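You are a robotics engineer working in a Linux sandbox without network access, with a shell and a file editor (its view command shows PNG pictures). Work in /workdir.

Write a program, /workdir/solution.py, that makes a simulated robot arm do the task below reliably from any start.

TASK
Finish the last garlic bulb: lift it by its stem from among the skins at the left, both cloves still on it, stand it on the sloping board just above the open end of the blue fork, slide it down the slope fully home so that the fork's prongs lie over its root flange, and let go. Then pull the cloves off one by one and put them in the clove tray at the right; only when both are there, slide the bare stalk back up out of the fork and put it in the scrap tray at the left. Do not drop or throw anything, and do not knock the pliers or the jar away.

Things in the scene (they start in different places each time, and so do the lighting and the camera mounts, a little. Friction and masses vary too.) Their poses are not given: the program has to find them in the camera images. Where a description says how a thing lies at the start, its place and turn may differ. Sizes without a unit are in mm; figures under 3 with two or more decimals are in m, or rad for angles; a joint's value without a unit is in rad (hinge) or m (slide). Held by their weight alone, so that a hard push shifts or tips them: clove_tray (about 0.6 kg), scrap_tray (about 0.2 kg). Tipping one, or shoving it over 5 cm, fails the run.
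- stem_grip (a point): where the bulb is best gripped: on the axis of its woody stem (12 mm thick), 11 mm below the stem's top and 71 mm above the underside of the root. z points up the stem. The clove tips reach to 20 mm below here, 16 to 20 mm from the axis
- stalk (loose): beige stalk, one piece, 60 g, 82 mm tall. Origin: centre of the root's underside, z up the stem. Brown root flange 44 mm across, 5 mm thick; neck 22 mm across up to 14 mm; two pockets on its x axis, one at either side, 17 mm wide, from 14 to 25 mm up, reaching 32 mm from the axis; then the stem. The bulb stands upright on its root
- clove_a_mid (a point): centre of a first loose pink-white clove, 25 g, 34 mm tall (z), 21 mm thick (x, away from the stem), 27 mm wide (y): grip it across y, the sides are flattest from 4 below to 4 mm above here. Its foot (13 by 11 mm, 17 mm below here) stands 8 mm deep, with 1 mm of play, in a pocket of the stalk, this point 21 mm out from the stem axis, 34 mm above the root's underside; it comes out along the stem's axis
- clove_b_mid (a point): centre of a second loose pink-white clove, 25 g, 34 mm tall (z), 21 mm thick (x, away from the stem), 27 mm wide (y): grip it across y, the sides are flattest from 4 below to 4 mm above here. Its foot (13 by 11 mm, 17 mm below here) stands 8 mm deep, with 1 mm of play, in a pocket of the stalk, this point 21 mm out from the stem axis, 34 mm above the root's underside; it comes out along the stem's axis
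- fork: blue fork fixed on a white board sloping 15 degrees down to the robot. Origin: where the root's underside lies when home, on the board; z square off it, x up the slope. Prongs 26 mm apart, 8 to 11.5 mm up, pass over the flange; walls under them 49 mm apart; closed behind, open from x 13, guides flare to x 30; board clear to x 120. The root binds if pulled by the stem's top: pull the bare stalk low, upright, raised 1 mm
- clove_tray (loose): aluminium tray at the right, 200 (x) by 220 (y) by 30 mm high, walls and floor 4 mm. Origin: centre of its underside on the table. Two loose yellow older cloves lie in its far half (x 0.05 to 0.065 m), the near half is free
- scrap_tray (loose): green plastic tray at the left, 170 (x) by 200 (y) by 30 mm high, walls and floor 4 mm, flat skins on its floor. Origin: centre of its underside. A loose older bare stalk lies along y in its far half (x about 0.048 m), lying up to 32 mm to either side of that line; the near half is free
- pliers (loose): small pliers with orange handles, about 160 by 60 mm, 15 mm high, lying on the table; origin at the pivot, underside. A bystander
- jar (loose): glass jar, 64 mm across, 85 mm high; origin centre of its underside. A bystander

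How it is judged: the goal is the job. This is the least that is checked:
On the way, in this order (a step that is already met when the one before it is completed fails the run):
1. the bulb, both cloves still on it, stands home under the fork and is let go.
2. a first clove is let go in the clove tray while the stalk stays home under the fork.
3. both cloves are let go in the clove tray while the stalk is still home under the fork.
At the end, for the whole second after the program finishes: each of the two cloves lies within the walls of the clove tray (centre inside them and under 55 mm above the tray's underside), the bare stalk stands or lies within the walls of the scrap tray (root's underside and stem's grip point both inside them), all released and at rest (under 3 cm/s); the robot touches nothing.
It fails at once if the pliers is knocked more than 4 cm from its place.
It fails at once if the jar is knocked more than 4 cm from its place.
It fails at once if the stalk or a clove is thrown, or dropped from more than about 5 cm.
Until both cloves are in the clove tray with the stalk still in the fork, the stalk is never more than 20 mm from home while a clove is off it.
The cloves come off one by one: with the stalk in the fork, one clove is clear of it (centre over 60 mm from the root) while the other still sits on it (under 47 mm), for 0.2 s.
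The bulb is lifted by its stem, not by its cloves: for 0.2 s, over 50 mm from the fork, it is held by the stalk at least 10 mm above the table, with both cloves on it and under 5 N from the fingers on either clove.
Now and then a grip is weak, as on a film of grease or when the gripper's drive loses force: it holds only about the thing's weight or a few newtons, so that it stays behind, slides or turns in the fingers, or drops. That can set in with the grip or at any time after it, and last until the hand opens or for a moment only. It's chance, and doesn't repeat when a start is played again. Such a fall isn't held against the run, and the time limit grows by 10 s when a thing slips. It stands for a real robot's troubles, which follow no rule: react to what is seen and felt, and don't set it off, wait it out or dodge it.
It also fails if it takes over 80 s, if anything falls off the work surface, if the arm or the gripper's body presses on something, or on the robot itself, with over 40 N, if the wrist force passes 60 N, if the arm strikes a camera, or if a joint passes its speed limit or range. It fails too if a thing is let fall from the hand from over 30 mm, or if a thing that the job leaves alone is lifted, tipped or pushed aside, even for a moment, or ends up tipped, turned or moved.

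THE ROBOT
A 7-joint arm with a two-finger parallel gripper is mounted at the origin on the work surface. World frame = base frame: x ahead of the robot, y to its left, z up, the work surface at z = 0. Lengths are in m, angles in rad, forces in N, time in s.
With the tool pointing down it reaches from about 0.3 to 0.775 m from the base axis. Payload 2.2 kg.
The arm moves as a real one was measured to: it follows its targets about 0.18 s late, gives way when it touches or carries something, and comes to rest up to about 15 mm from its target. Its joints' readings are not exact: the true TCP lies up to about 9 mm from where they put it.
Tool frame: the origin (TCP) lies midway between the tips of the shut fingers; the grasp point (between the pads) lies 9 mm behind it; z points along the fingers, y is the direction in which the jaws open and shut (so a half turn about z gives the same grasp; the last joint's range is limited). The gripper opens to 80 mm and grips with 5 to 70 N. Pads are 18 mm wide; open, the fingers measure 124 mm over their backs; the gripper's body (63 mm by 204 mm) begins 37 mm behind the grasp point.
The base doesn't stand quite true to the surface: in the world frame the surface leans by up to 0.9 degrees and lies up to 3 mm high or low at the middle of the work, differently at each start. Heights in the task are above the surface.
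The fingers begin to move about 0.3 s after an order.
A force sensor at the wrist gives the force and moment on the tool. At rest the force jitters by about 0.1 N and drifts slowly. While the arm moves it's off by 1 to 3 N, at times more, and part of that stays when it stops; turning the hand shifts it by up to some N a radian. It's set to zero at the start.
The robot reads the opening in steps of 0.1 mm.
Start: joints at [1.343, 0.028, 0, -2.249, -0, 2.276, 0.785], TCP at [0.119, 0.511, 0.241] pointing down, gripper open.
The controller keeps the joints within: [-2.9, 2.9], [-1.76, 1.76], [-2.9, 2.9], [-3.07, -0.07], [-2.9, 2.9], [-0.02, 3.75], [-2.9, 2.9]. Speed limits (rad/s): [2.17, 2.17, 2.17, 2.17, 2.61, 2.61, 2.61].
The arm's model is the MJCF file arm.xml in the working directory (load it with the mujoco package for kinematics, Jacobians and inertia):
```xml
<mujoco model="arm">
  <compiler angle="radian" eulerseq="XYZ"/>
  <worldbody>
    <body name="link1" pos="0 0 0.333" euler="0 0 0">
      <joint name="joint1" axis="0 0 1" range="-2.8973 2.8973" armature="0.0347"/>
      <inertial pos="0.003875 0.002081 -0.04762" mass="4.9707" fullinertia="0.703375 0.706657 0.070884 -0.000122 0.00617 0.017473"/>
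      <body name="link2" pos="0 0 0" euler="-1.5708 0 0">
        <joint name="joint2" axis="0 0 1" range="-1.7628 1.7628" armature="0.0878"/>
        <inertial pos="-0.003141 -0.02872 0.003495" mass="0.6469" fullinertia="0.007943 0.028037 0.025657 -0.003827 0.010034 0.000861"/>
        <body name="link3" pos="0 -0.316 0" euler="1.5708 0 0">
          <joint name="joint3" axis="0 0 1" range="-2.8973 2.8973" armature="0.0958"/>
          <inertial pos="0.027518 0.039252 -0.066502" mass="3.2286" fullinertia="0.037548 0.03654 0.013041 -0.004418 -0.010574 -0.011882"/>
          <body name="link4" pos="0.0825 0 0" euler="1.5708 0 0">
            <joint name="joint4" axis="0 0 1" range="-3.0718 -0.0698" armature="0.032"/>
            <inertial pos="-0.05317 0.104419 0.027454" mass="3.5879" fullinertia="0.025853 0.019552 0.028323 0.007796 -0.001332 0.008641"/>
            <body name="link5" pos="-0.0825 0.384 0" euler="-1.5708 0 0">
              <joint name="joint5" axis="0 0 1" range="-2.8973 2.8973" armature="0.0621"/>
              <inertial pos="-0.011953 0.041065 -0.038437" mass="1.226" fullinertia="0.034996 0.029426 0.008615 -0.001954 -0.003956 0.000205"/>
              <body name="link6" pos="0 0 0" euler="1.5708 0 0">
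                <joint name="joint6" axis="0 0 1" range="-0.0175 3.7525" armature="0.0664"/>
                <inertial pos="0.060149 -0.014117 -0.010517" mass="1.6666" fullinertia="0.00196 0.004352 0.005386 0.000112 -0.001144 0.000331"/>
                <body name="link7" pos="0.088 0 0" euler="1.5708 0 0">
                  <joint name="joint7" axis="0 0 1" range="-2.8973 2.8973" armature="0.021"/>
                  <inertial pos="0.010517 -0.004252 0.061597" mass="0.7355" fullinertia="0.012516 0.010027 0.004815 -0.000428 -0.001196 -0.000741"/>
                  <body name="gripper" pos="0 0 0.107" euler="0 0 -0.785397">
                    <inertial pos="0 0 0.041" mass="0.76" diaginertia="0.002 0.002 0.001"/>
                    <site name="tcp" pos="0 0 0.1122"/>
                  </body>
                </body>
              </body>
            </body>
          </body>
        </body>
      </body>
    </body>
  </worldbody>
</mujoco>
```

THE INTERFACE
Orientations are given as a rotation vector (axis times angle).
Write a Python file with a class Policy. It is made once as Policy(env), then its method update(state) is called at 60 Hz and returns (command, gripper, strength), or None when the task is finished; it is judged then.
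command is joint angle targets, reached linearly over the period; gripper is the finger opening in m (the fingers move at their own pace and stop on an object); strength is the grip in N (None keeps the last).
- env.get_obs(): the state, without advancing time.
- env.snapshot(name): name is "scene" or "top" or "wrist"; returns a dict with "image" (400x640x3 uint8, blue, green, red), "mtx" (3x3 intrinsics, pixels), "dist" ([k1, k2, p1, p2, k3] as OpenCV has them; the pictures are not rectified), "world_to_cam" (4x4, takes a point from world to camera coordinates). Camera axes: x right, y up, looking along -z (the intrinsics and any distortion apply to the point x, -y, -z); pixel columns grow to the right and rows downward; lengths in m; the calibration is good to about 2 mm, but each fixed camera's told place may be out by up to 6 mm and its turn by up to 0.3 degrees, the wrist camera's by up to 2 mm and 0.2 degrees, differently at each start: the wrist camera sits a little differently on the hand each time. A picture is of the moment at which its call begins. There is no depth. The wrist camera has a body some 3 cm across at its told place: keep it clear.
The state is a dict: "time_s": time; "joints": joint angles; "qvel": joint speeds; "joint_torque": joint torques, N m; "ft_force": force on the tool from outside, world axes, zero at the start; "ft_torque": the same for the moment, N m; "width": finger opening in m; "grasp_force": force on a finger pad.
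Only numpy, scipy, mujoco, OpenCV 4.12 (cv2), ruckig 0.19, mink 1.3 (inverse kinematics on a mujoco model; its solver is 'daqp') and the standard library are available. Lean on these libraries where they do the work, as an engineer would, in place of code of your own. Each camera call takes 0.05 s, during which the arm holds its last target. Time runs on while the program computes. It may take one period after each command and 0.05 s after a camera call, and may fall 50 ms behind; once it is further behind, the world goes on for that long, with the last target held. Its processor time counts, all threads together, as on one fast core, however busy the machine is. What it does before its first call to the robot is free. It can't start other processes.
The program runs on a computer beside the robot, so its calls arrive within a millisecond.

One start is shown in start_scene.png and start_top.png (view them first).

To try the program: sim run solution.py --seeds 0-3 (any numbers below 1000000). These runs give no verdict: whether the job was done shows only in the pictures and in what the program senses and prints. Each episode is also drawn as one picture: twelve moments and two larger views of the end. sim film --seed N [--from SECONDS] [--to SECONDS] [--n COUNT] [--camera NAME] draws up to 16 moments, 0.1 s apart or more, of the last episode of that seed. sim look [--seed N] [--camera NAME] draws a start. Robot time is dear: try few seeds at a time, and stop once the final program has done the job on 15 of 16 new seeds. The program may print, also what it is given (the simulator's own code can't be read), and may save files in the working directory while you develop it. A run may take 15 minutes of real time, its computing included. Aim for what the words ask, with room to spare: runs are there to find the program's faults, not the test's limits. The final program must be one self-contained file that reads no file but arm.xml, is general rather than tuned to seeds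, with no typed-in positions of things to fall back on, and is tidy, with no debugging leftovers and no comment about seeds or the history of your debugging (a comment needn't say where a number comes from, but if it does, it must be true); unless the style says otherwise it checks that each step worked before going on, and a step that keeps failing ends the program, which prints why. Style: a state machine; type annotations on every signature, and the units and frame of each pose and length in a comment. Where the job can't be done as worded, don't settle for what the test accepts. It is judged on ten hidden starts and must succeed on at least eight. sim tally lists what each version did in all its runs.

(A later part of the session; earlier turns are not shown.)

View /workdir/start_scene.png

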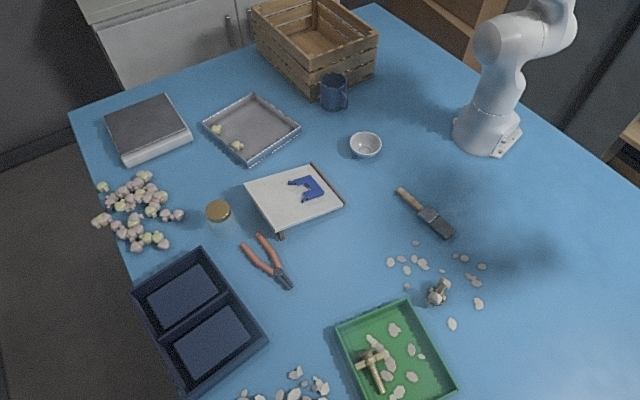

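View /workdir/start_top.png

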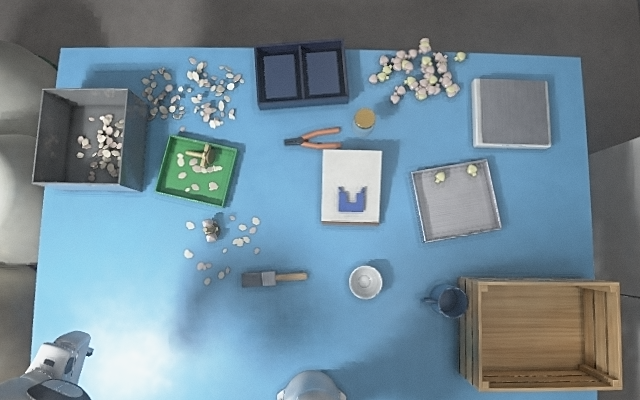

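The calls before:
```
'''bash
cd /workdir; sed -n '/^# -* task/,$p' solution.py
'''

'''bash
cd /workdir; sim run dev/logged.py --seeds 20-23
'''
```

```text
# ---------------------------------------------------------------- task

class Step(Enum):
    """The states; each but the last two is carried out by the Policy method of the same name."""
    SURVEY = auto()
    PICK_BULB = auto()
    CARRY_BULB = auto()
    SEAT_BULB = auto()
    INSPECT = auto()
    PULL_CLOVE = auto()
    PLACE_CLOVE = auto()
    COUNT_CLOVES = auto()
    PULL_STALK = auto()
    SCRAP_STALK = auto()
    FETCH_CLOVE = auto()  # after a fall
    FIND_STALK = auto()  # after a fall
    FETCH_STALK = auto()  # after a fall
    DONE = auto()
    GIVE_UP = auto()


class Failed(Exception):
    """A step did not work; `remedy` is the step to go on with."""

    def __init__(self, reason: str, remedy: Step) -> None:
        super().__init__(reason)
        self.remedy = remedy


OPEN = 45 * MM  # m, finger opening around a stem or a clove
STEM_GRIP = 69 * MM  # m above the root's underside
LOW_GRIP = 51 * MM  # m above the root's underside, about as low as the palm allows
LOOK_HEIGHT = 110 * MM  # m above the root's underside: the fingertips clear the stem
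CRUISE = 0.14  # m above the table: the empty fingers clear everything on the way
ENTRY = 58 * MM  # m along the fork's x, where the flange is clear of the guides
HOME = 3.5 * MM  # m along the fork's x, the most that still counts as home
CLOVE_TILT = np.radians(32)  # rad, leans the palm away from the stem
STEM_FORCE, CLOVE_FORCE = 45.0, 20.0  # N
TOUCH = 2.5  # N
SLIPPED = 6 * MM  # m, a shift of the root in the hand that is beyond the error of measuring it
REACH = 0.775  # m from the base axis
SEARCH_HEIGHTS = (0.22, 0.34)  # m above the table, of the hand when it looks for a fallen thing
GOOD_FIT = 0.4  # share of an outline that must be seen
GOOD_MATCH = 0.55  # correlation that a template must reach


class Policy:
    """The state machine: each step is a motion that returns the next step or raises Failed."""

    ATTEMPTS = 4  # failures of one step that end the program

    def __init__(self, env: Any) -> None:
        model = mujoco.MjModel.from_xml_path("arm.xml")
        self.env = env
        self.arm = Arm(model, env.get_obs())
        # What is known of the scene, in the world frame; SURVEY fills it in.
        self.fork = self.stalk = np.eye(4)
        self.clove_tray = Tray(Paint.METAL, 100, 110, np.eye(4))
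        self.scrap_tray = Tray(Paint.GREEN, 85, 100, np.eye(4))
        self.table = 0.0  # m, z of the surface as the arm sees it
        self.clutter = np.zeros((0, 3))  # m, world points of skins and other things that might pass for a clove
        self.cloves = [-1, 1]  # sides of the stalk that still carry a clove
        self.seated = False  # whether the whole bulb has been seen home
        self.delivered: list[Array] = []  # m, world, the cloves seen in the clove tray
        # What is known of the grip.
        self.held = np.eye(4)  # the stalk in the hand's frame
        self.stance = np.eye(4)  # the hand in the frame of a surface on which the held thing would rest
        self.camera_error = 0.0  # m along the hand's y, by which the wrist camera misplaces things
        self.program = self.run()

    def update(self, state: dict[str, Any]) -> tuple[Array, float, float] | None:
        """One control period: joint targets (rad), finger opening (m) and grip (N), or None at the end."""
        self.arm.sense(state)
        try:
            next(self.program)
        except StopIteration:
            return None
        return self.arm.command(), self.arm.opening, self.arm.strength

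    def run(self) -> Motion:
        """Go from step to step until the job is done or cannot be."""
        step = Step.SURVEY
        failures: Counter[Step] = Counter()
        while step is not Step.DONE:
            try:
                step = yield from getattr(self, step.name.lower())()
            except (Failed, Blocked) as failure:
                print(f"{self.arm.state['time_s']:.1f} s: {step.name} failed: {failure}")
                failures[step] += 1
                remedy = failure.remedy if isinstance(failure, Failed) else step
                if remedy is Step.GIVE_UP or failures[step] >= self.ATTEMPTS:
                    print(f"Giving up in {step.name}: {failure}")
                    return
                step = remedy
        print("Done: both cloves are in the clove tray and the stalk is in the scrap tray.")

    # ------------------------------------------------------------ seeing

    def look(self) -> View:
        """A wrist picture, corrected for what is known of the camera's seat on the hand."""
        snapshot, hand = dict(self.env.snapshot("wrist")), self.arm.hand
        snapshot["world_to_cam"] = snapshot["world_to_cam"] @ shift(*(self.camera_error * hand[:3, 1]))
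        return View(snapshot, placed(hand, finger_shape(self.arm.width)))

    def look_down_on(self, point: Array, height: float) -> Motion:
        """Take and return a wrist picture centred near a world point (m), the hand `height` m above the table."""
        x, y = point[:2] * min(1.0, (REACH - 0.35 * height) / np.linalg.norm(point[:2]))
        yield from self.travel(shift(x, y - 25 * MM, self.table + height) @ ACROSS @ DOWN)
        yield from self.arm.settle(4 * MM)
        return self.look()

    def sight_tray(self, view: View, tray: Tray) -> bool:
        """Correct the tray's pose from a wrist picture; returns whether its rim was seen."""
        doubt = (8 * MM, 8 * MM, 4 * MM, FIXED, FIXED, 0.02)
        pose, fit = refine(view, tray.rim(), tray.pose, Paint.TABLE, doubt, spans=(24, 12, 6, 3))
        if fit > GOOD_FIT:
            tray.pose = pose
        return fit > GOOD_FIT

    def seated_cloves(self, view: View) -> list[int]:
        """The sides of the stalk at which the picture shows a clove."""
        pink = view.mask(Paint.CLOVE)
        bodies = {side: view.draw(placed(self.stalk, bulb_shape([side]))) == len(STALK) for side in (-1, 1)}
        return [side for side, body in bodies.items() if np.sum(pink & body) > 0.35 * np.sum(body)]

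    def on_board(self, point: Array) -> bool:
        """Whether a world point (m) lies over the board."""
        local = apply(np.linalg.inv(self.fork), point)
        return bool(np.all((BOARD.corners.min(0) < local)[:2] & (local < BOARD.corners.max(0))[:2]))

    def in_fork(self) -> bool:
        """Whether the stalk stands where it can only leave by sliding up the slope."""
        x, y, _ = relative(self.fork, self.stalk)[:3, 3]
        return -10 * MM < x < ENTRY - 6 * MM and abs(y) < 15 * MM and lean(relative(self.fork, self.stalk)) < 0.3

    def surface_under(self, view: View, pixel: Array) -> Pose:
        """A frame on the board, a tray's floor or the table, under a low thing seen at the pixel."""
        point = view.on_plane(pixel, self.fork @ shift(z=12 * MM))
        if self.on_board(point):
            return self.fork @ shift(*apply(np.linalg.inv(self.fork), point)[:2])
        point = view.on_plane(pixel, shift(z=self.table + 12 * MM))
        floors = [tray.spot(0)[2, 3] for tray in (self.clove_tray, self.scrap_tray) if tray.holds(point)]
        return shift(point[0], point[1], floors[0] if floors else self.table)

    def patches(self, view: View, mask: Array) -> list[tuple[Pose, float]]:
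        """The surface under, and the area (m^2) of, each sizeable patch of the mask that is within reach;
        those nearest to where the fingers last held something come first."""
        found = [(self.surface_under(view, centre), area)
                 for centre, area in view.blobs(mask, self.table + 20 * MM) if 250 < area / MM ** 2 < 5000]
        found = [(place, area) for place, area in found if np.linalg.norm(place[:2, 3]) < REACH]
        return sorted(found, key=lambda patch: np.linalg.norm(patch[0][:2, 3] - self.arm.held_at[:2]))

    def loose_cloves(self, view: View) -> list[tuple[Pose, float]]:
        """The `patches` of clove colour that are off the stalk and were not there from the start."""
        known = view.draw(placed(self.stalk, bulb_shape(self.cloves)) + placed(self.fork, [BOARD_LIP])) >= 0
        pink = view.mask(Paint.CLOVE) & (cv2.dilate(known.astype(np.uint8), np.ones((7, 7), np.uint8)) == 0)
        return [(place, area) for place, area in self.patches(view, pink)
                if np.all(np.linalg.norm(self.clutter[:, :2] - place[:2, 3], axis=1) > 12 * MM)]

    def slip(self, view: View, ground: Paint) -> float:
        """Measure how far (m) the held stalk's root is from where it should be, and allow for a clear
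        slip from now on; zero if the picture does not tell."""
        hand = self.arm.hand
        shapes = [placed(self.held, shape) for shape in bulb_shapes(self.cloves, hand @ self.held)]
        guesses = [hand @ shift(z=slide) for slide in (0, 8 * MM, 16 * MM)]
        # Between the pads it can slide along the fingers and swing about the jaws' axis, but little else.
        moved, fit = best_fit(view, shapes, guesses, ground, (0.3 * MM, 1 * MM, 5 * MM, 0.003, 0.03, 0.01))
        if fit < GOOD_FIT:
            return 0.0
        held = relative(hand, moved) @ self.held
        # The jaws centre the stem, so what is seen of a shift along them is the camera's error.
        self.camera_error = float(np.clip(self.camera_error + held[1, 3] - self.held[1, 3], -3 * MM, 3 * MM))
        held[1, 3] = self.held[1, 3]
        distance = float(np.linalg.norm(held[:3, 3] - self.held[:3, 3]))
        if distance > SLIPPED:
            self.held = held
        return distance

    # ------------------------------------------------------------ handling

    def travel(self, goal: Pose, pace: Pace = FREE, height: float = CRUISE,
               until: Callable[[], bool] | None = None) -> Motion:
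        """Go to a hand pose; if it is far, at least `height` m above the table. Returns whether it got there."""
        start, level = self.arm.goal, self.table + height
        route = [goal]
        if np.linalg.norm(goal[:2, 3] - start[:2, 3]) > 90 * MM:
            raised = [shift(z=level - end[2, 3]) @ end for end in (start, goal) if end[2, 3] < level - 15 * MM]
            route = raised + route
        for pose in route:
            if not (yield from self.arm.move(pose, pace, until)):
                return False
        return True

    def hand_for(self, stalk: Pose) -> Pose:
        """The hand's pose that puts the held stalk at the given pose."""
        return stalk @ np.linalg.inv(self.held)

    def grip_stem(self, height: float, remedy: Step) -> Motion:
        """From above the standing stalk, grip its stem `height` m above the root's underside."""
        arm = self.arm
        yield from arm.release(OPEN)
        above = self.stalk @ shift(z=LOOK_HEIGHT - 10 * MM) @ DOWN
        if np.linalg.norm(above[:3, 3] - arm.goal[:3, 3]) > 20 * MM:
            yield from arm.move(above)
        yield from arm.move(self.stalk @ shift(z=height) @ DOWN, CLOSE)
        yield from arm.settle()
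        yield from arm.grip(STEM_FORCE)
        self.held = relative(arm.hand, self.stalk)
        self.held[1, 3] = 0  # the jaws centre the stem
        self.stance = np.linalg.inv(self.held)
        if abs(arm.width - STEM_WIDTH) > 3 * MM or arm.weak():
            yield from self.let_go()
            raise Failed("no firm grip on the stem", remedy)

    def lift_stalk(self, remedy: Step) -> Motion:
        """Lift the gripped stalk a little and check that it came along; if not, put it back."""
        arm, normal = self.arm, self.stalk[:3, 2]
        yield from arm.move(shift(*(15 * MM * normal)) @ arm.goal, CLOSE)
        yield from arm.settle(3 * MM)
        ground = Paint.BOARD if self.on_board(self.stalk[:3, 3]) else Paint.TABLE
        if arm.empty() or arm.weak() or self.slip(self.look(), ground) > SLIPPED:
            if not arm.empty():
                yield from arm.feel(-normal, 15 * MM, 30 * MM, TOUCH)
            yield from self.let_go()
            raise Failed("the stem is not held firmly", remedy)

    def sight_stalk(self) -> Motion:
        """Go above the standing stalk and measure its pose from two heights."""
        arm, shape = self.arm, bulb_shape(self.cloves)
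        on_table = not self.on_board(self.stalk[:3, 3])
        ground = Paint.TABLE if on_table else Paint.BOARD
        arm.opening = OPEN
        self.stalk = handy(self.stalk)
        yield from self.travel(self.stalk @ shift(z=CRUISE) @ DOWN)
        yield from arm.settle(3 * MM)
        view = self.look()
        stalk, _ = search(view, shape, spun(self.stalk, 1.0, 5), ground, 30 * MM)
        stalk, fit = refine(view, shape, stalk, ground, (5 * MM, 5 * MM, 6 * MM, FIXED, FIXED, 0.2))
        if fit > GOOD_FIT:
            yield from arm.move(stalk @ shift(z=LOOK_HEIGHT) @ DOWN, CLOSE)
            yield from arm.settle(2 * MM)
            view = self.look()
            stalk, fit = refine(view, shape, stalk, ground, (3 * MM, 3 * MM, 6 * MM, 0.003, 0.003, 0.1))
        if fit <= GOOD_FIT:
            raise Failed("the stalk does not stand where it was expected", Step.FIND_STALK)
        self.stalk = stalk
        if on_table and self.cloves:
            self.table = float(stalk[2, 3])

    def pick_lying(self, place: Pose, yaws: Sequence[float], widths: tuple[float, float], strength: float,
                   remedy: Step) -> Motion:
        """Pick up a thing that lies along the x of the surface frame `place`, turning the hand by one of the
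        yaws and leaning it so as to keep clear of what is around; `widths` (m) bounds a sound grip."""
        arm = self.arm
        fixture = FORK + [BOARD_LIP] + ([] if self.on_board(place[:3, 3]) else [BOARD])
        around = [apply(self.fork, cloud(fixture))]
        around += [apply(tray.pose, cloud(tray.walls())) for tray in (self.clove_tray, self.scrap_tray)]
        if self.in_fork():
            around.append(apply(self.stalk, cloud(bulb_shape(self.cloves))))
        frame, self.stance, room = plan_grasp(place, yaws, OPEN, np.vstack(around))
        if room < -3 * MM:
            raise Failed("it lies where the fingers cannot get at it", Step.GIVE_UP)

        normal = frame[:3, 2]
        yield from arm.move(frame @ shift(z=85 * MM) @ self.stance)
        yield from arm.move(frame @ shift(z=25 * MM) @ self.stance, LADEN)
        yield from arm.settle(2 * MM)
        if (yield from arm.feel(-normal, 31 * MM, 25 * MM, TOUCH)):
            yield from arm.nudge(2 * MM * normal, 0.2)
        yield from arm.grip(strength)
        self.held = relative(arm.hand, self.stalk)
        sound = widths[0] < arm.width < widths[1] and not arm.weak()
        if not sound or (yield from arm.feel(normal, 12 * MM, 30 * MM, TOUCH)):
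            yield from self.let_go()
            raise Failed("something heavy came with it" if sound else "no firm grip on it", remedy)

    def set_down(self, spot: Pose) -> Motion:
        """From above, lower the held thing until it rests on the surface frame `spot`."""
        arm = self.arm
        if (yield from arm.move(spot @ shift(z=13 * MM) @ self.stance, LADEN, arm.empty)):
< truncated lines 281-303 >
...iddle)
        self.clove_tray.pose, clove_tray_fit = find_tray(top, self.clove_tray, middle @ shift(y=-0.32))
        self.scrap_tray.pose, scrap_tray_fit = find_tray(top, self.scrap_tray, middle @ shift(y=0.32))
        self.stalk, bulb_fit = find_bulb(top, scene, middle @ shift(-0.09, 0.27))
        fits = {"fork": fork_fit, "clove tray": clove_tray_fit, "scrap tray": scrap_tray_fit, "bulb": bulb_fit}
        missing = [name for name, fit in fits.items() if fit < GOOD_FIT]
        if missing:
            raise Failed(f"not found: {', '.join(missing)}", Step.SURVEY)
        plain = placed(self.fork, [BOARD]) + placed(self.clove_tray.pose, self.clove_tray.rim())
        elsewhere = cv2.erode((top.draw(plain) < 0).astype(np.uint8), np.ones((11, 11), np.uint8)) > 0
        points = top.on_plane(np.argwhere(elsewhere & (top.chroma[..., 0] > -0.1))[:, ::-1], shift(z=5 * MM))
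        self.clutter = points[np.linalg.norm(points - self.stalk[:3, 3], axis=1) > 40 * MM]
        self.arm.held_at = self.stalk[:3, 3]
        return Step.PICK_BULB

    def pick_bulb(self) -> Motion:
        """Lift the standing bulb by its stem."""
        yield from self.sight_stalk()
        yield from self.grip_stem(STEM_GRIP, Step.PICK_BULB)
        yield from self.lift_stalk(Step.PICK_BULB)
        return Step.CARRY_BULB

    def carry_bulb(self) -> Motion:
        """Bring the bulb just above the board at the fork's open end, measuring the fork on the way down."""
        arm, bulb = self.arm, bulb_shape(self.cloves)
        above = self.hand_for(self.fork @ shift(ENTRY, 0, 35 * MM) @ ACROSS)
        for pose in (shift(z=max(above[2, 3] - arm.goal[2, 3], 0)) @ arm.goal, above):
            if not (yield from arm.move(pose, GENTLE, arm.empty)):
                raise self.lost("bulb", Step.FIND_STALK)
        yield from arm.settle(3 * MM)
        view = self.look()
        self.slip(view, Paint.BOARD)
        fork, _ = search(view, FORK, [self.fork], Paint.BOARD, 30 * MM)
        doubt = (8 * MM, 8 * MM, 12 * MM, 0.003, 0.003, 0.1)
        fork, fit = refine(view, FORK, fork, Paint.BOARD, doubt, placed(arm.hand @ self.held, bulb), (12, 8, 5, 3))
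        if fit > GOOD_FIT:
            yield from arm.move(self.hand_for(fork @ shift(ENTRY, 0, 10 * MM) @ ACROSS), CLOSE)
            yield from arm.settle(2 * MM)
            view = self.look()
            doubt = (3 * MM, 3 * MM, 3 * MM, 0.003, 0.003, 0.05)
            fork, fit = refine(view, FORK, fork, Paint.BOARD, doubt, placed(arm.hand @ self.held, bulb))
        if arm.empty():
            raise self.lost("bulb", Step.FIND_STALK)
        if fit <= GOOD_FIT:
            raise Failed("the fork is not seen from the hand", Step.CARRY_BULB)
        self.fork = fork
        self.slip(view, Paint.BOARD)
        yield from arm.move(self.hand_for(fork @ shift(ENTRY, 0, 7 * MM) @ ACROSS), CLOSE)
        return Step.SEAT_BULB

    def seat_bulb(self) -> Motion:
        """Stand the bulb on the board, slide it down the slope until it stops, and let go."""
        arm = self.arm
        uphill, normal = self.fork[:3, 0], self.fork[:3, 2]
        if arm.opening > 0:  # it was let go short of home
            yield from self.grip_stem(STEM_GRIP, Step.INSPECT)
            x = relative(self.fork, self.stalk)[0, 3] + 4 * MM
            yield from arm.move(self.hand_for(self.fork @ shift(x, 0, 1.5 * MM) @ ACROSS), CLOSE)
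        yield from arm.settle()
        standing = yield from arm.feel(-normal, 15 * MM, 15 * MM, TOUCH)
        if arm.empty():
            raise self.lost("bulb", Step.FIND_STALK)
        if standing:
            yield from arm.nudge(0.3 * MM * normal, 0.2)
            x = relative(self.fork, arm.hand @ self.held)[0, 3]
            yield from arm.feel(-uphill, x + 7 * MM, 32 * MM, 4.0)
        x, y, _ = relative(self.fork, arm.hand @ self.held)[:3, 3]
        self.stalk = self.fork @ shift(max(x, 0), y) @ ACROSS
        yield from self.let_go()
        if not standing:
            raise Failed("the root did not meet the board", Step.INSPECT)
        return Step.INSPECT

    def inspect(self) -> Motion:
        """Look at the stalk on the board: is it home, and which cloves does it carry?"""
        arm = self.arm
        arm.opening = OPEN
        upright = shift(*apply(self.stalk, LOOK_HEIGHT * UP)) @ turn(z=heading(self.fork)) @ ACROSS
        yield from self.travel(upright @ shift(-35 * MM) @ DOWN)
        yield from arm.settle(2 * MM)
        view, shape = self.look(), bulb_shape(self.cloves)
        stalk, _ = search(view, shape, spun(self.stalk, 1.25, 5), Paint.BOARD, 60 * MM)
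        doubt = (3 * MM, 3 * MM, FIXED, FIXED, FIXED, 0.1)
        stalk, fit = best_fit(view, bulb_shapes(self.cloves, stalk), [stalk], Paint.BOARD, doubt)
        if fit <= GOOD_FIT:
            raise Failed("the stalk does not stand where it was left", Step.FIND_STALK)
        self.stalk = stalk
        doubt = (3 * MM, 3 * MM, FIXED, FIXED, FIXED, 0.02)
        fork, fit = refine(view, FORK, self.fork, Paint.BOARD, doubt, placed(stalk, shape))
        short = relative(fork if fit > GOOD_FIT else self.fork, stalk)[0, 3]

        self.cloves = self.seated_cloves(view)
        if not self.cloves and len(self.delivered) == 2:
            return Step.PULL_STALK
        if not self.seated and len(self.cloves) < 2:
            raise Failed("a clove came off before the bulb was home", Step.GIVE_UP)
        if not self.in_fork():
            raise Failed("the bulb is not in the fork", Step.PICK_BULB)
        if short > HOME:
            raise Failed(f"the root is {short / MM:.0f} mm short of home", Step.SEAT_BULB)
        self.seated = True
        return Step.FETCH_CLOVE if len(self.cloves) + len(self.delivered) < 2 else Step.PULL_CLOVE

    def pull_clove(self) -> Motion:
        """Grip the next clove across its flat sides and draw it out along the stem."""
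        arm, side = self.arm, self.cloves[0]

        def hand_at(out: float, up: float) -> Pose:  # m from the stem's axis and above the root
            return self.stalk @ shift(side * out, 0, up) @ turn(y=side * CLOVE_TILT) @ DOWN

        yield from arm.move(hand_at(22 * MM, 80 * MM))
        yield from arm.move(hand_at(22 * MM, 35 * MM), CLOSE)
        yield from arm.settle()
        yield from arm.grip(CLOVE_FORCE)
        self.stance = shift(z=20 * MM) @ DOWN
        firm = abs(arm.width - CLOVE_WIDTH) < 5 * MM and not arm.weak()
        if not firm or (yield from arm.feel(self.stalk[:3, 2], 14 * MM, 30 * MM, 12.0)):
            yield from self.let_go()
            raise Failed("the clove is stuck" if firm else "no firm grip on the clove", Step.INSPECT)
        yield from arm.move(hand_at(27 * MM, 115 * MM), LADEN)
        if arm.empty():
            raise self.lost("clove", Step.INSPECT)
        self.cloves.remove(side)
        return Step.PLACE_CLOVE

    def place_clove(self) -> Motion:
        """Set the held clove down in the clove tray's near half, away from one that is there."""
        arm, tray = self.arm, self.clove_tray
        taken = sum(apply(np.linalg.inv(tray.pose), clove)[1] for clove in self.delivered)  # m, tray's y
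        y = -30 * MM if taken > 0 else 30 * MM
        above = tray.spot(y) @ shift(z=0.12) @ ACROSS @ self.stance
        if not (yield from self.travel(above, LADEN, until=arm.empty)) or arm.empty():
            raise self.lost("clove", Step.FETCH_CLOVE)
        yield from arm.settle(4 * MM, 0.3)
        self.sight_tray(self.look(), tray)
        yield from self.set_down(tray.spot(y) @ ACROSS)
        yield from arm.release(OPEN)
        yield from arm.move(tray.spot(y) @ shift(z=0.1) @ ACROSS @ self.stance)
        return Step.COUNT_CLOVES

    def count_cloves(self) -> Motion:
        """Check that the clove tray holds every clove that is off the stalk."""
        view = yield from self.look_down_on(self.clove_tray.pose[:3, 3] - (0.02, 0, 0), 0.16)
        if not self.sight_tray(view, self.clove_tray):
            raise Failed("the clove tray is not where it was", Step.COUNT_CLOVES)
        self.delivered = []
        for place, area in self.loose_cloves(view):
            if self.clove_tray.holds(place[:3, 3]):
                self.delivered += [place[:3, 3]] * (2 if area > 1050 * MM ** 2 else 1)
        self.delivered = self.delivered[:2 - len(self.cloves)]
        if len(self.delivered) + len(self.cloves) < 2:
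            raise Failed("a clove is missing from the tray", Step.FETCH_CLOVE)
        return Step.INSPECT

    def pull_stalk(self) -> Motion:
        """Grip the bare stalk low, raise it 1 mm, slide it up out of the fork and lift it."""
        arm = self.arm
        uphill, normal = self.fork[:3, 0], self.fork[:3, 2]
        yield from self.grip_stem(LOW_GRIP, Step.INSPECT)
        yield from arm.nudge(1 * MM * (normal + uphill), 0.3)
        stuck = yield from arm.feel(uphill, ENTRY - relative(self.fork, self.stalk)[0, 3], 40 * MM, 8.0)
        x, y, _ = relative(self.fork, arm.hand @ self.held)[:3, 3]
        self.stalk = self.fork @ shift(x, y) @ turn(z=heading(relative(self.fork, self.stalk)))
        if stuck or arm.weak():
            yield from self.let_go()
            raise Failed("the root binds in the fork" if stuck else "the stem is not held firmly", Step.INSPECT)
        yield from self.lift_stalk(Step.INSPECT)
        yield from arm.move(shift(*(17 * MM * normal)) @ arm.goal, LADEN)
        return Step.SCRAP_STALK

    def scrap_stalk(self) -> Motion:
        """Set the held stalk down in the scrap tray's near half and check that it is there."""
        arm, tray = self.arm, self.scrap_tray
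        above = tray.spot(0) @ shift(z=75 * MM) @ ACROSS @ self.stance
        if not (yield from self.travel(above, LADEN, above[2, 3] - self.table, arm.empty)) or arm.empty():
            raise self.lost("stalk", Step.FIND_STALK)
        yield from arm.settle(4 * MM, 0.3)
        view, before = self.look(), (arm.hand @ self.held)[2, 3]
        self.sight_tray(view, tray)
        self.slip(view, Paint.BOARD)
        self.stance = shift(z=max(before - (arm.hand @ self.held)[2, 3], 0)) @ self.stance
        yield from self.set_down(tray.spot(0) @ ACROSS)
        self.stalk = arm.hand @ self.held
        yield from self.let_go()
        yield from arm.settle(4 * MM)
        stalk, fit = refine(self.look(), STALK, self.stalk, Paint.GREEN, (4 * MM, 4 * MM, 5 * MM, 0.03, 0.03, 0.1))
        if fit <= GOOD_FIT or not self.scrapped(stalk):
            raise Failed("the stalk is not seen where it was set down", Step.FIND_STALK)
        return Step.DONE

    def scrapped(self, stalk: Pose) -> bool:
        """Whether a stalk at this pose has its root and its stem inside the scrap tray."""
        return self.scrap_tray.holds(apply(stalk, np.array([[0, 0, 0], [0, 0, 82 * MM]])))

    def fetch_clove(self) -> Motion:
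        """Find a fallen clove near where it was last held and pick it up."""
        arm = self.arm

        def nearest(view: View, point: Array) -> Pose | None:  # point: m, world
            self.sight_tray(view, self.clove_tray)
            strays = [place for place, _ in self.loose_cloves(view) if not self.clove_tray.holds(place[:3, 3])]
            return min(strays, key=lambda place: np.linalg.norm(place[:2, 3] - point[:2]), default=None)

        for height in SEARCH_HEIGHTS:
            place = nearest((yield from self.look_down_on(arm.held_at, height)), arm.held_at)
            if place is not None:
                break
        else:
            raise Failed("no stray clove is seen outside the tray", Step.COUNT_CLOVES)
        view = yield from self.look_down_on(place[:3, 3] - (0, 30 * MM, 0), CRUISE)
        closer = nearest(view, place[:3, 3])
        guesses = spun(place if closer is None else closer, 2 * np.pi, 18)
        place, _ = max((search(view, placed(rest, CLOVE), guesses, Paint.BOARD, 10 * MM, 5 * MM)
                        for rest in LYING_CLOVES), key=lambda match: match[1])
        yaws = (0, -0.4, 0.4, -0.8, 0.8, -1.2, 1.2, np.pi / 2)
        yield from self.pick_lying(place, yaws, (15 * MM, 37 * MM), CLOVE_FORCE, Step.FETCH_CLOVE)
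        yield from arm.move(shift(z=self.table + CRUISE + 10 * MM - arm.goal[2, 3]) @ arm.goal, LADEN)
        if arm.empty():
            raise self.lost("clove", Step.FETCH_CLOVE)
        return Step.PLACE_CLOVE

    def find_stalk(self) -> Motion:
        """Find the stalk near where it was last held, standing or lying, and decide how to go on."""
        shape, tray = bulb_shape(self.cloves), self.scrap_tray
        self.arm.opening = OPEN
        for height in SEARCH_HEIGHTS:
            view = yield from self.look_down_on(self.arm.held_at, height)
            self.sight_tray(view, tray)
            matches = []
            for place, _ in self.patches(view, view.mask(Paint.STALK))[:3]:
                for rest, span, count in ((np.eye(4), np.pi, 10), (LYING_STALK, 2 * np.pi, 24)):
                    found, score = search(view, placed(rest, shape), spun(place, span, count), Paint.BOARD, 35 * MM)
                    _, fit = refine(view, shape, found @ rest, Paint.BOARD, (*[4 * MM] * 3, 0.1, 0.1, 0.1))
                    older = tray.holds(found[:3, 3]) and relative(tray.pose, found)[0, 3] > 20 * MM
                    if fit > GOOD_FIT and score > GOOD_MATCH and not older:
                        matches.append((score + fit, found, rest))
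            if matches:
                break
        else:
            raise Failed("the stalk is not seen", Step.FIND_STALK)
        _, found, rest = max(matches, key=lambda match: match[0])
        standing = rest is not LYING_STALK
        self.stalk = handy(found) if standing else found @ rest
        if self.in_fork():
            return Step.INSPECT
        if len(self.delivered) == 2:
            return Step.DONE if self.scrapped(self.stalk) else Step.FETCH_STALK
        if not standing:
            raise Failed("the bulb has toppled and cannot be stood up", Step.GIVE_UP)
        return Step.PICK_BULB

    def fetch_stalk(self) -> Motion:
        """Pick up the bare stalk from where it fell."""
        arm = self.arm
        if lean(self.stalk) < np.pi / 4:
            yield from self.sight_stalk()
            yield from self.grip_stem(LOW_GRIP, Step.FETCH_STALK)
            yield from self.lift_stalk(Step.FETCH_STALK)
        else:
            place, lying = self.stalk @ np.linalg.inv(LYING_STALK), placed(LYING_STALK, STALK)
            view = yield from self.look_down_on(place[:3, 3], CRUISE)
            place, _ = search(view, lying, spun(place, 0.5, 5), Paint.BOARD, 10 * MM)
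            place, _ = refine(view, lying, place, Paint.BOARD, (3 * MM, 3 * MM, 1 * MM, FIXED, FIXED, 0.1))
            self.stalk = place @ LYING_STALK
            yield from self.pick_lying(place, (0,), (9 * MM, 16 * MM), STEM_FORCE, Step.FIND_STALK)
        yield from arm.move(shift(z=50 * MM) @ arm.goal, LADEN)
        return Step.SCRAP_STALK
```

```text
seed 20: ran (55.22 s, 1.47 s of it while the program computed)
  peaks (forces smoothed over 0.04 s; joint_speed as a share of its limit): {'wrist_N': 7.32, 'joint_speed': 0.65}
  printed:
    34.7 s: PULL_CLOVE failed: no firm grip on the clove
    41.0 s: PULL_CLOVE failed: no firm grip on the clove
    47.4 s: PULL_CLOVE failed: no firm grip on the clove
    53.8 s: PULL_CLOVE failed: no firm grip on the clove
    Giving up in PULL_CLOVE: no firm grip on the clove
    slip [0.3, 1.4, 1.4] new [[680]] insp [-1.8 -1.5][0.88, 0.67] [-1.7 -0.8][0.57, 0.64] [-1.9 -0.8][0.58, 0.67] [-1.4 -0.7][0.57, 0.68] [-1.4 -0.5][0.59, 0.75]
    lowfits []
    data/run_3494256.pkl 0:SURVEY 0:PICK_BULB 6:CARRY_BULB 12:SEAT_BULB 16:INSPECT 17:PULL_CLOVE 22:PLACE_CLOVE 27:COUNT_CLOVES 28:INSPECT 30:PULL_CLOVE 35:INSPECT 36:PULL_CLOVE 41:INSPECT 42:PULL_CLOVE 47:INSPECT 49:PULL_CLOVE
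seed 21: ran (61.6 s, 1.03 s of it while the program computed)
  peaks (forces smoothed over 0.04 s; joint_speed as a share of its limit): {'wrist_N': 4.28, 'joint_speed': 0.57}
  printed:
    48.0 s: PULL_STALK failed: the stem is not held firmly
    Done: both cloves are in the clove tray and the stalk is in the scrap tray.
    slip [0.6, 1.4, 1.4, 3.8, 3.5] new [[722], [763, 712]] insp [-1.  -1.4][0.86, 0.85] [-0.8 -1.5][0.06, 0.86] [-0.6 -1. ][0.06, 0.1] [-1.2 -1.7][0.01, 0.05]
    GRIPDROP ['22.7s:20->3.3N', '22.7s:11->3.0N', '44.8s:34->4.9N', '44.8s:19->4.3N', '44.8s:11->4.0N']
    lowfits []
    data/run_3557754.pkl 0:SURVEY 0:PICK_BULB 6:CARRY_BULB 11:SEAT_BULB 15:INSPECT 16:PULL_CLOVE 21:PLACE_CLOVE 26:COUNT_CLOVES 27:INSPECT 29:PULL_CLOVE 34:PLACE_CLOVE 39:COUNT_CLOVES 40:INSPECT 41:PULL_STALK 48:INSPECT 49:PULL_STALK 55:SCRAP_STALK
seed 22: ran (76.1 s, 1.17 s of it while the program computed)
  peaks (forces smoothed over 0.04 s; joint_speed as a share of its limit): {'wrist_N': 4.82, 'joint_speed': 0.58}
  printed:
    50.4 s: PULL_STALK failed: the stem is not held firmly
    58.1 s: PULL_STALK failed: the stem is not held firmly
    65.7 s: PULL_STALK failed: the stem is not held firmly
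    74.7 s: PULL_STALK failed: the stem is not held firmly
    Giving up in PULL_STALK: the stem is not held firmly
    slip [1.0, 1.8, 1.9, 6.0, 6.2] new [[752], [819, 752]] insp [-2.4 -2.7][0.85, 0.89] [-2.5 -2.7][0.06, 0.88] [-2.5 -2.8][0.05, 0.06] [-2.  -3.6][0.0, 0.0] [-2.  -2.3][0.0, 0.0] [-2.  -1.3][0.0, 0.01]
    GRIPDROP ['55.2s:45->7.9N', '55.2s:25->7.2N', '55.2s:14->6.8N', '62.5s:45->6.6N', '62.5s:25->5.8N', '62.5s:14->5.5N']
    lowfits []
    data/run_3728110.pkl 0:SURVEY 0:PICK_BULB 6:CARRY_BULB 12:SEAT_BULB 16:INSPECT 17:PULL_CLOVE 22:PLACE_CLOVE 27:COUNT_CLOVES 28:INSPECT 29:PULL_CLOVE 35:PLACE_CLOVE 40:COUNT_CLOVES 41:INSPECT 42:PULL_STALK 50:INSPECT 51:PULL_STALK 58:INSPECT 59:PULL_STALK 66:INSPECT 67:PULL_STALK
seed 23: ran (64.63 s, 1.19 s of it while the program computed)
  peaks (forces smoothed over 0.04 s; joint_speed as a share of its limit): {'wrist_N': 6.43, 'joint_speed': 0.56}
  printed:
    50.9 s: PULL_STALK failed: the stem is not held firmly
    Done: both cloves are in the clove tray and the stalk is in the scrap tray.
    slip [0.7, 0.6, 0.7, 6.0, 2.3, 4.9] new [[723], [804, 727]] insp [-2.5 -2.5][0.77, 0.8] [-2.1 -2.4][0.01, 0.79] [-1.8 -2. ][0.03, 0.03] [-1.3 -3.3][0.0, 0.0]
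    lowfits []
    data/run_3567023.pkl 0:SURVEY 0:PICK_BULB 6:CARRY_BULB 13:SEAT_BULB 17:INSPECT 18:PULL_CLOVE 23:PLACE_CLOVE 28:COUNT_CLOVES 29:INSPECT 30:PULL_CLOVE 35:PLACE_CLOVE 41:COUNT_CLOVES 41:INSPECT 43:PULL_STALK 51:INSPECT 52:PULL_STALK 58:SCRAP_STALK
seed 20 drawn, picture: /workdir/pics/film_27_20.png
seed 21 drawn, picture: /workdir/pics/film_27_21.png
seed 22 drawn, picture: /workdir/pics/film_27_22.png
seed 23 drawn, picture: /workdir/pics/film_27_23.png
4 run
```

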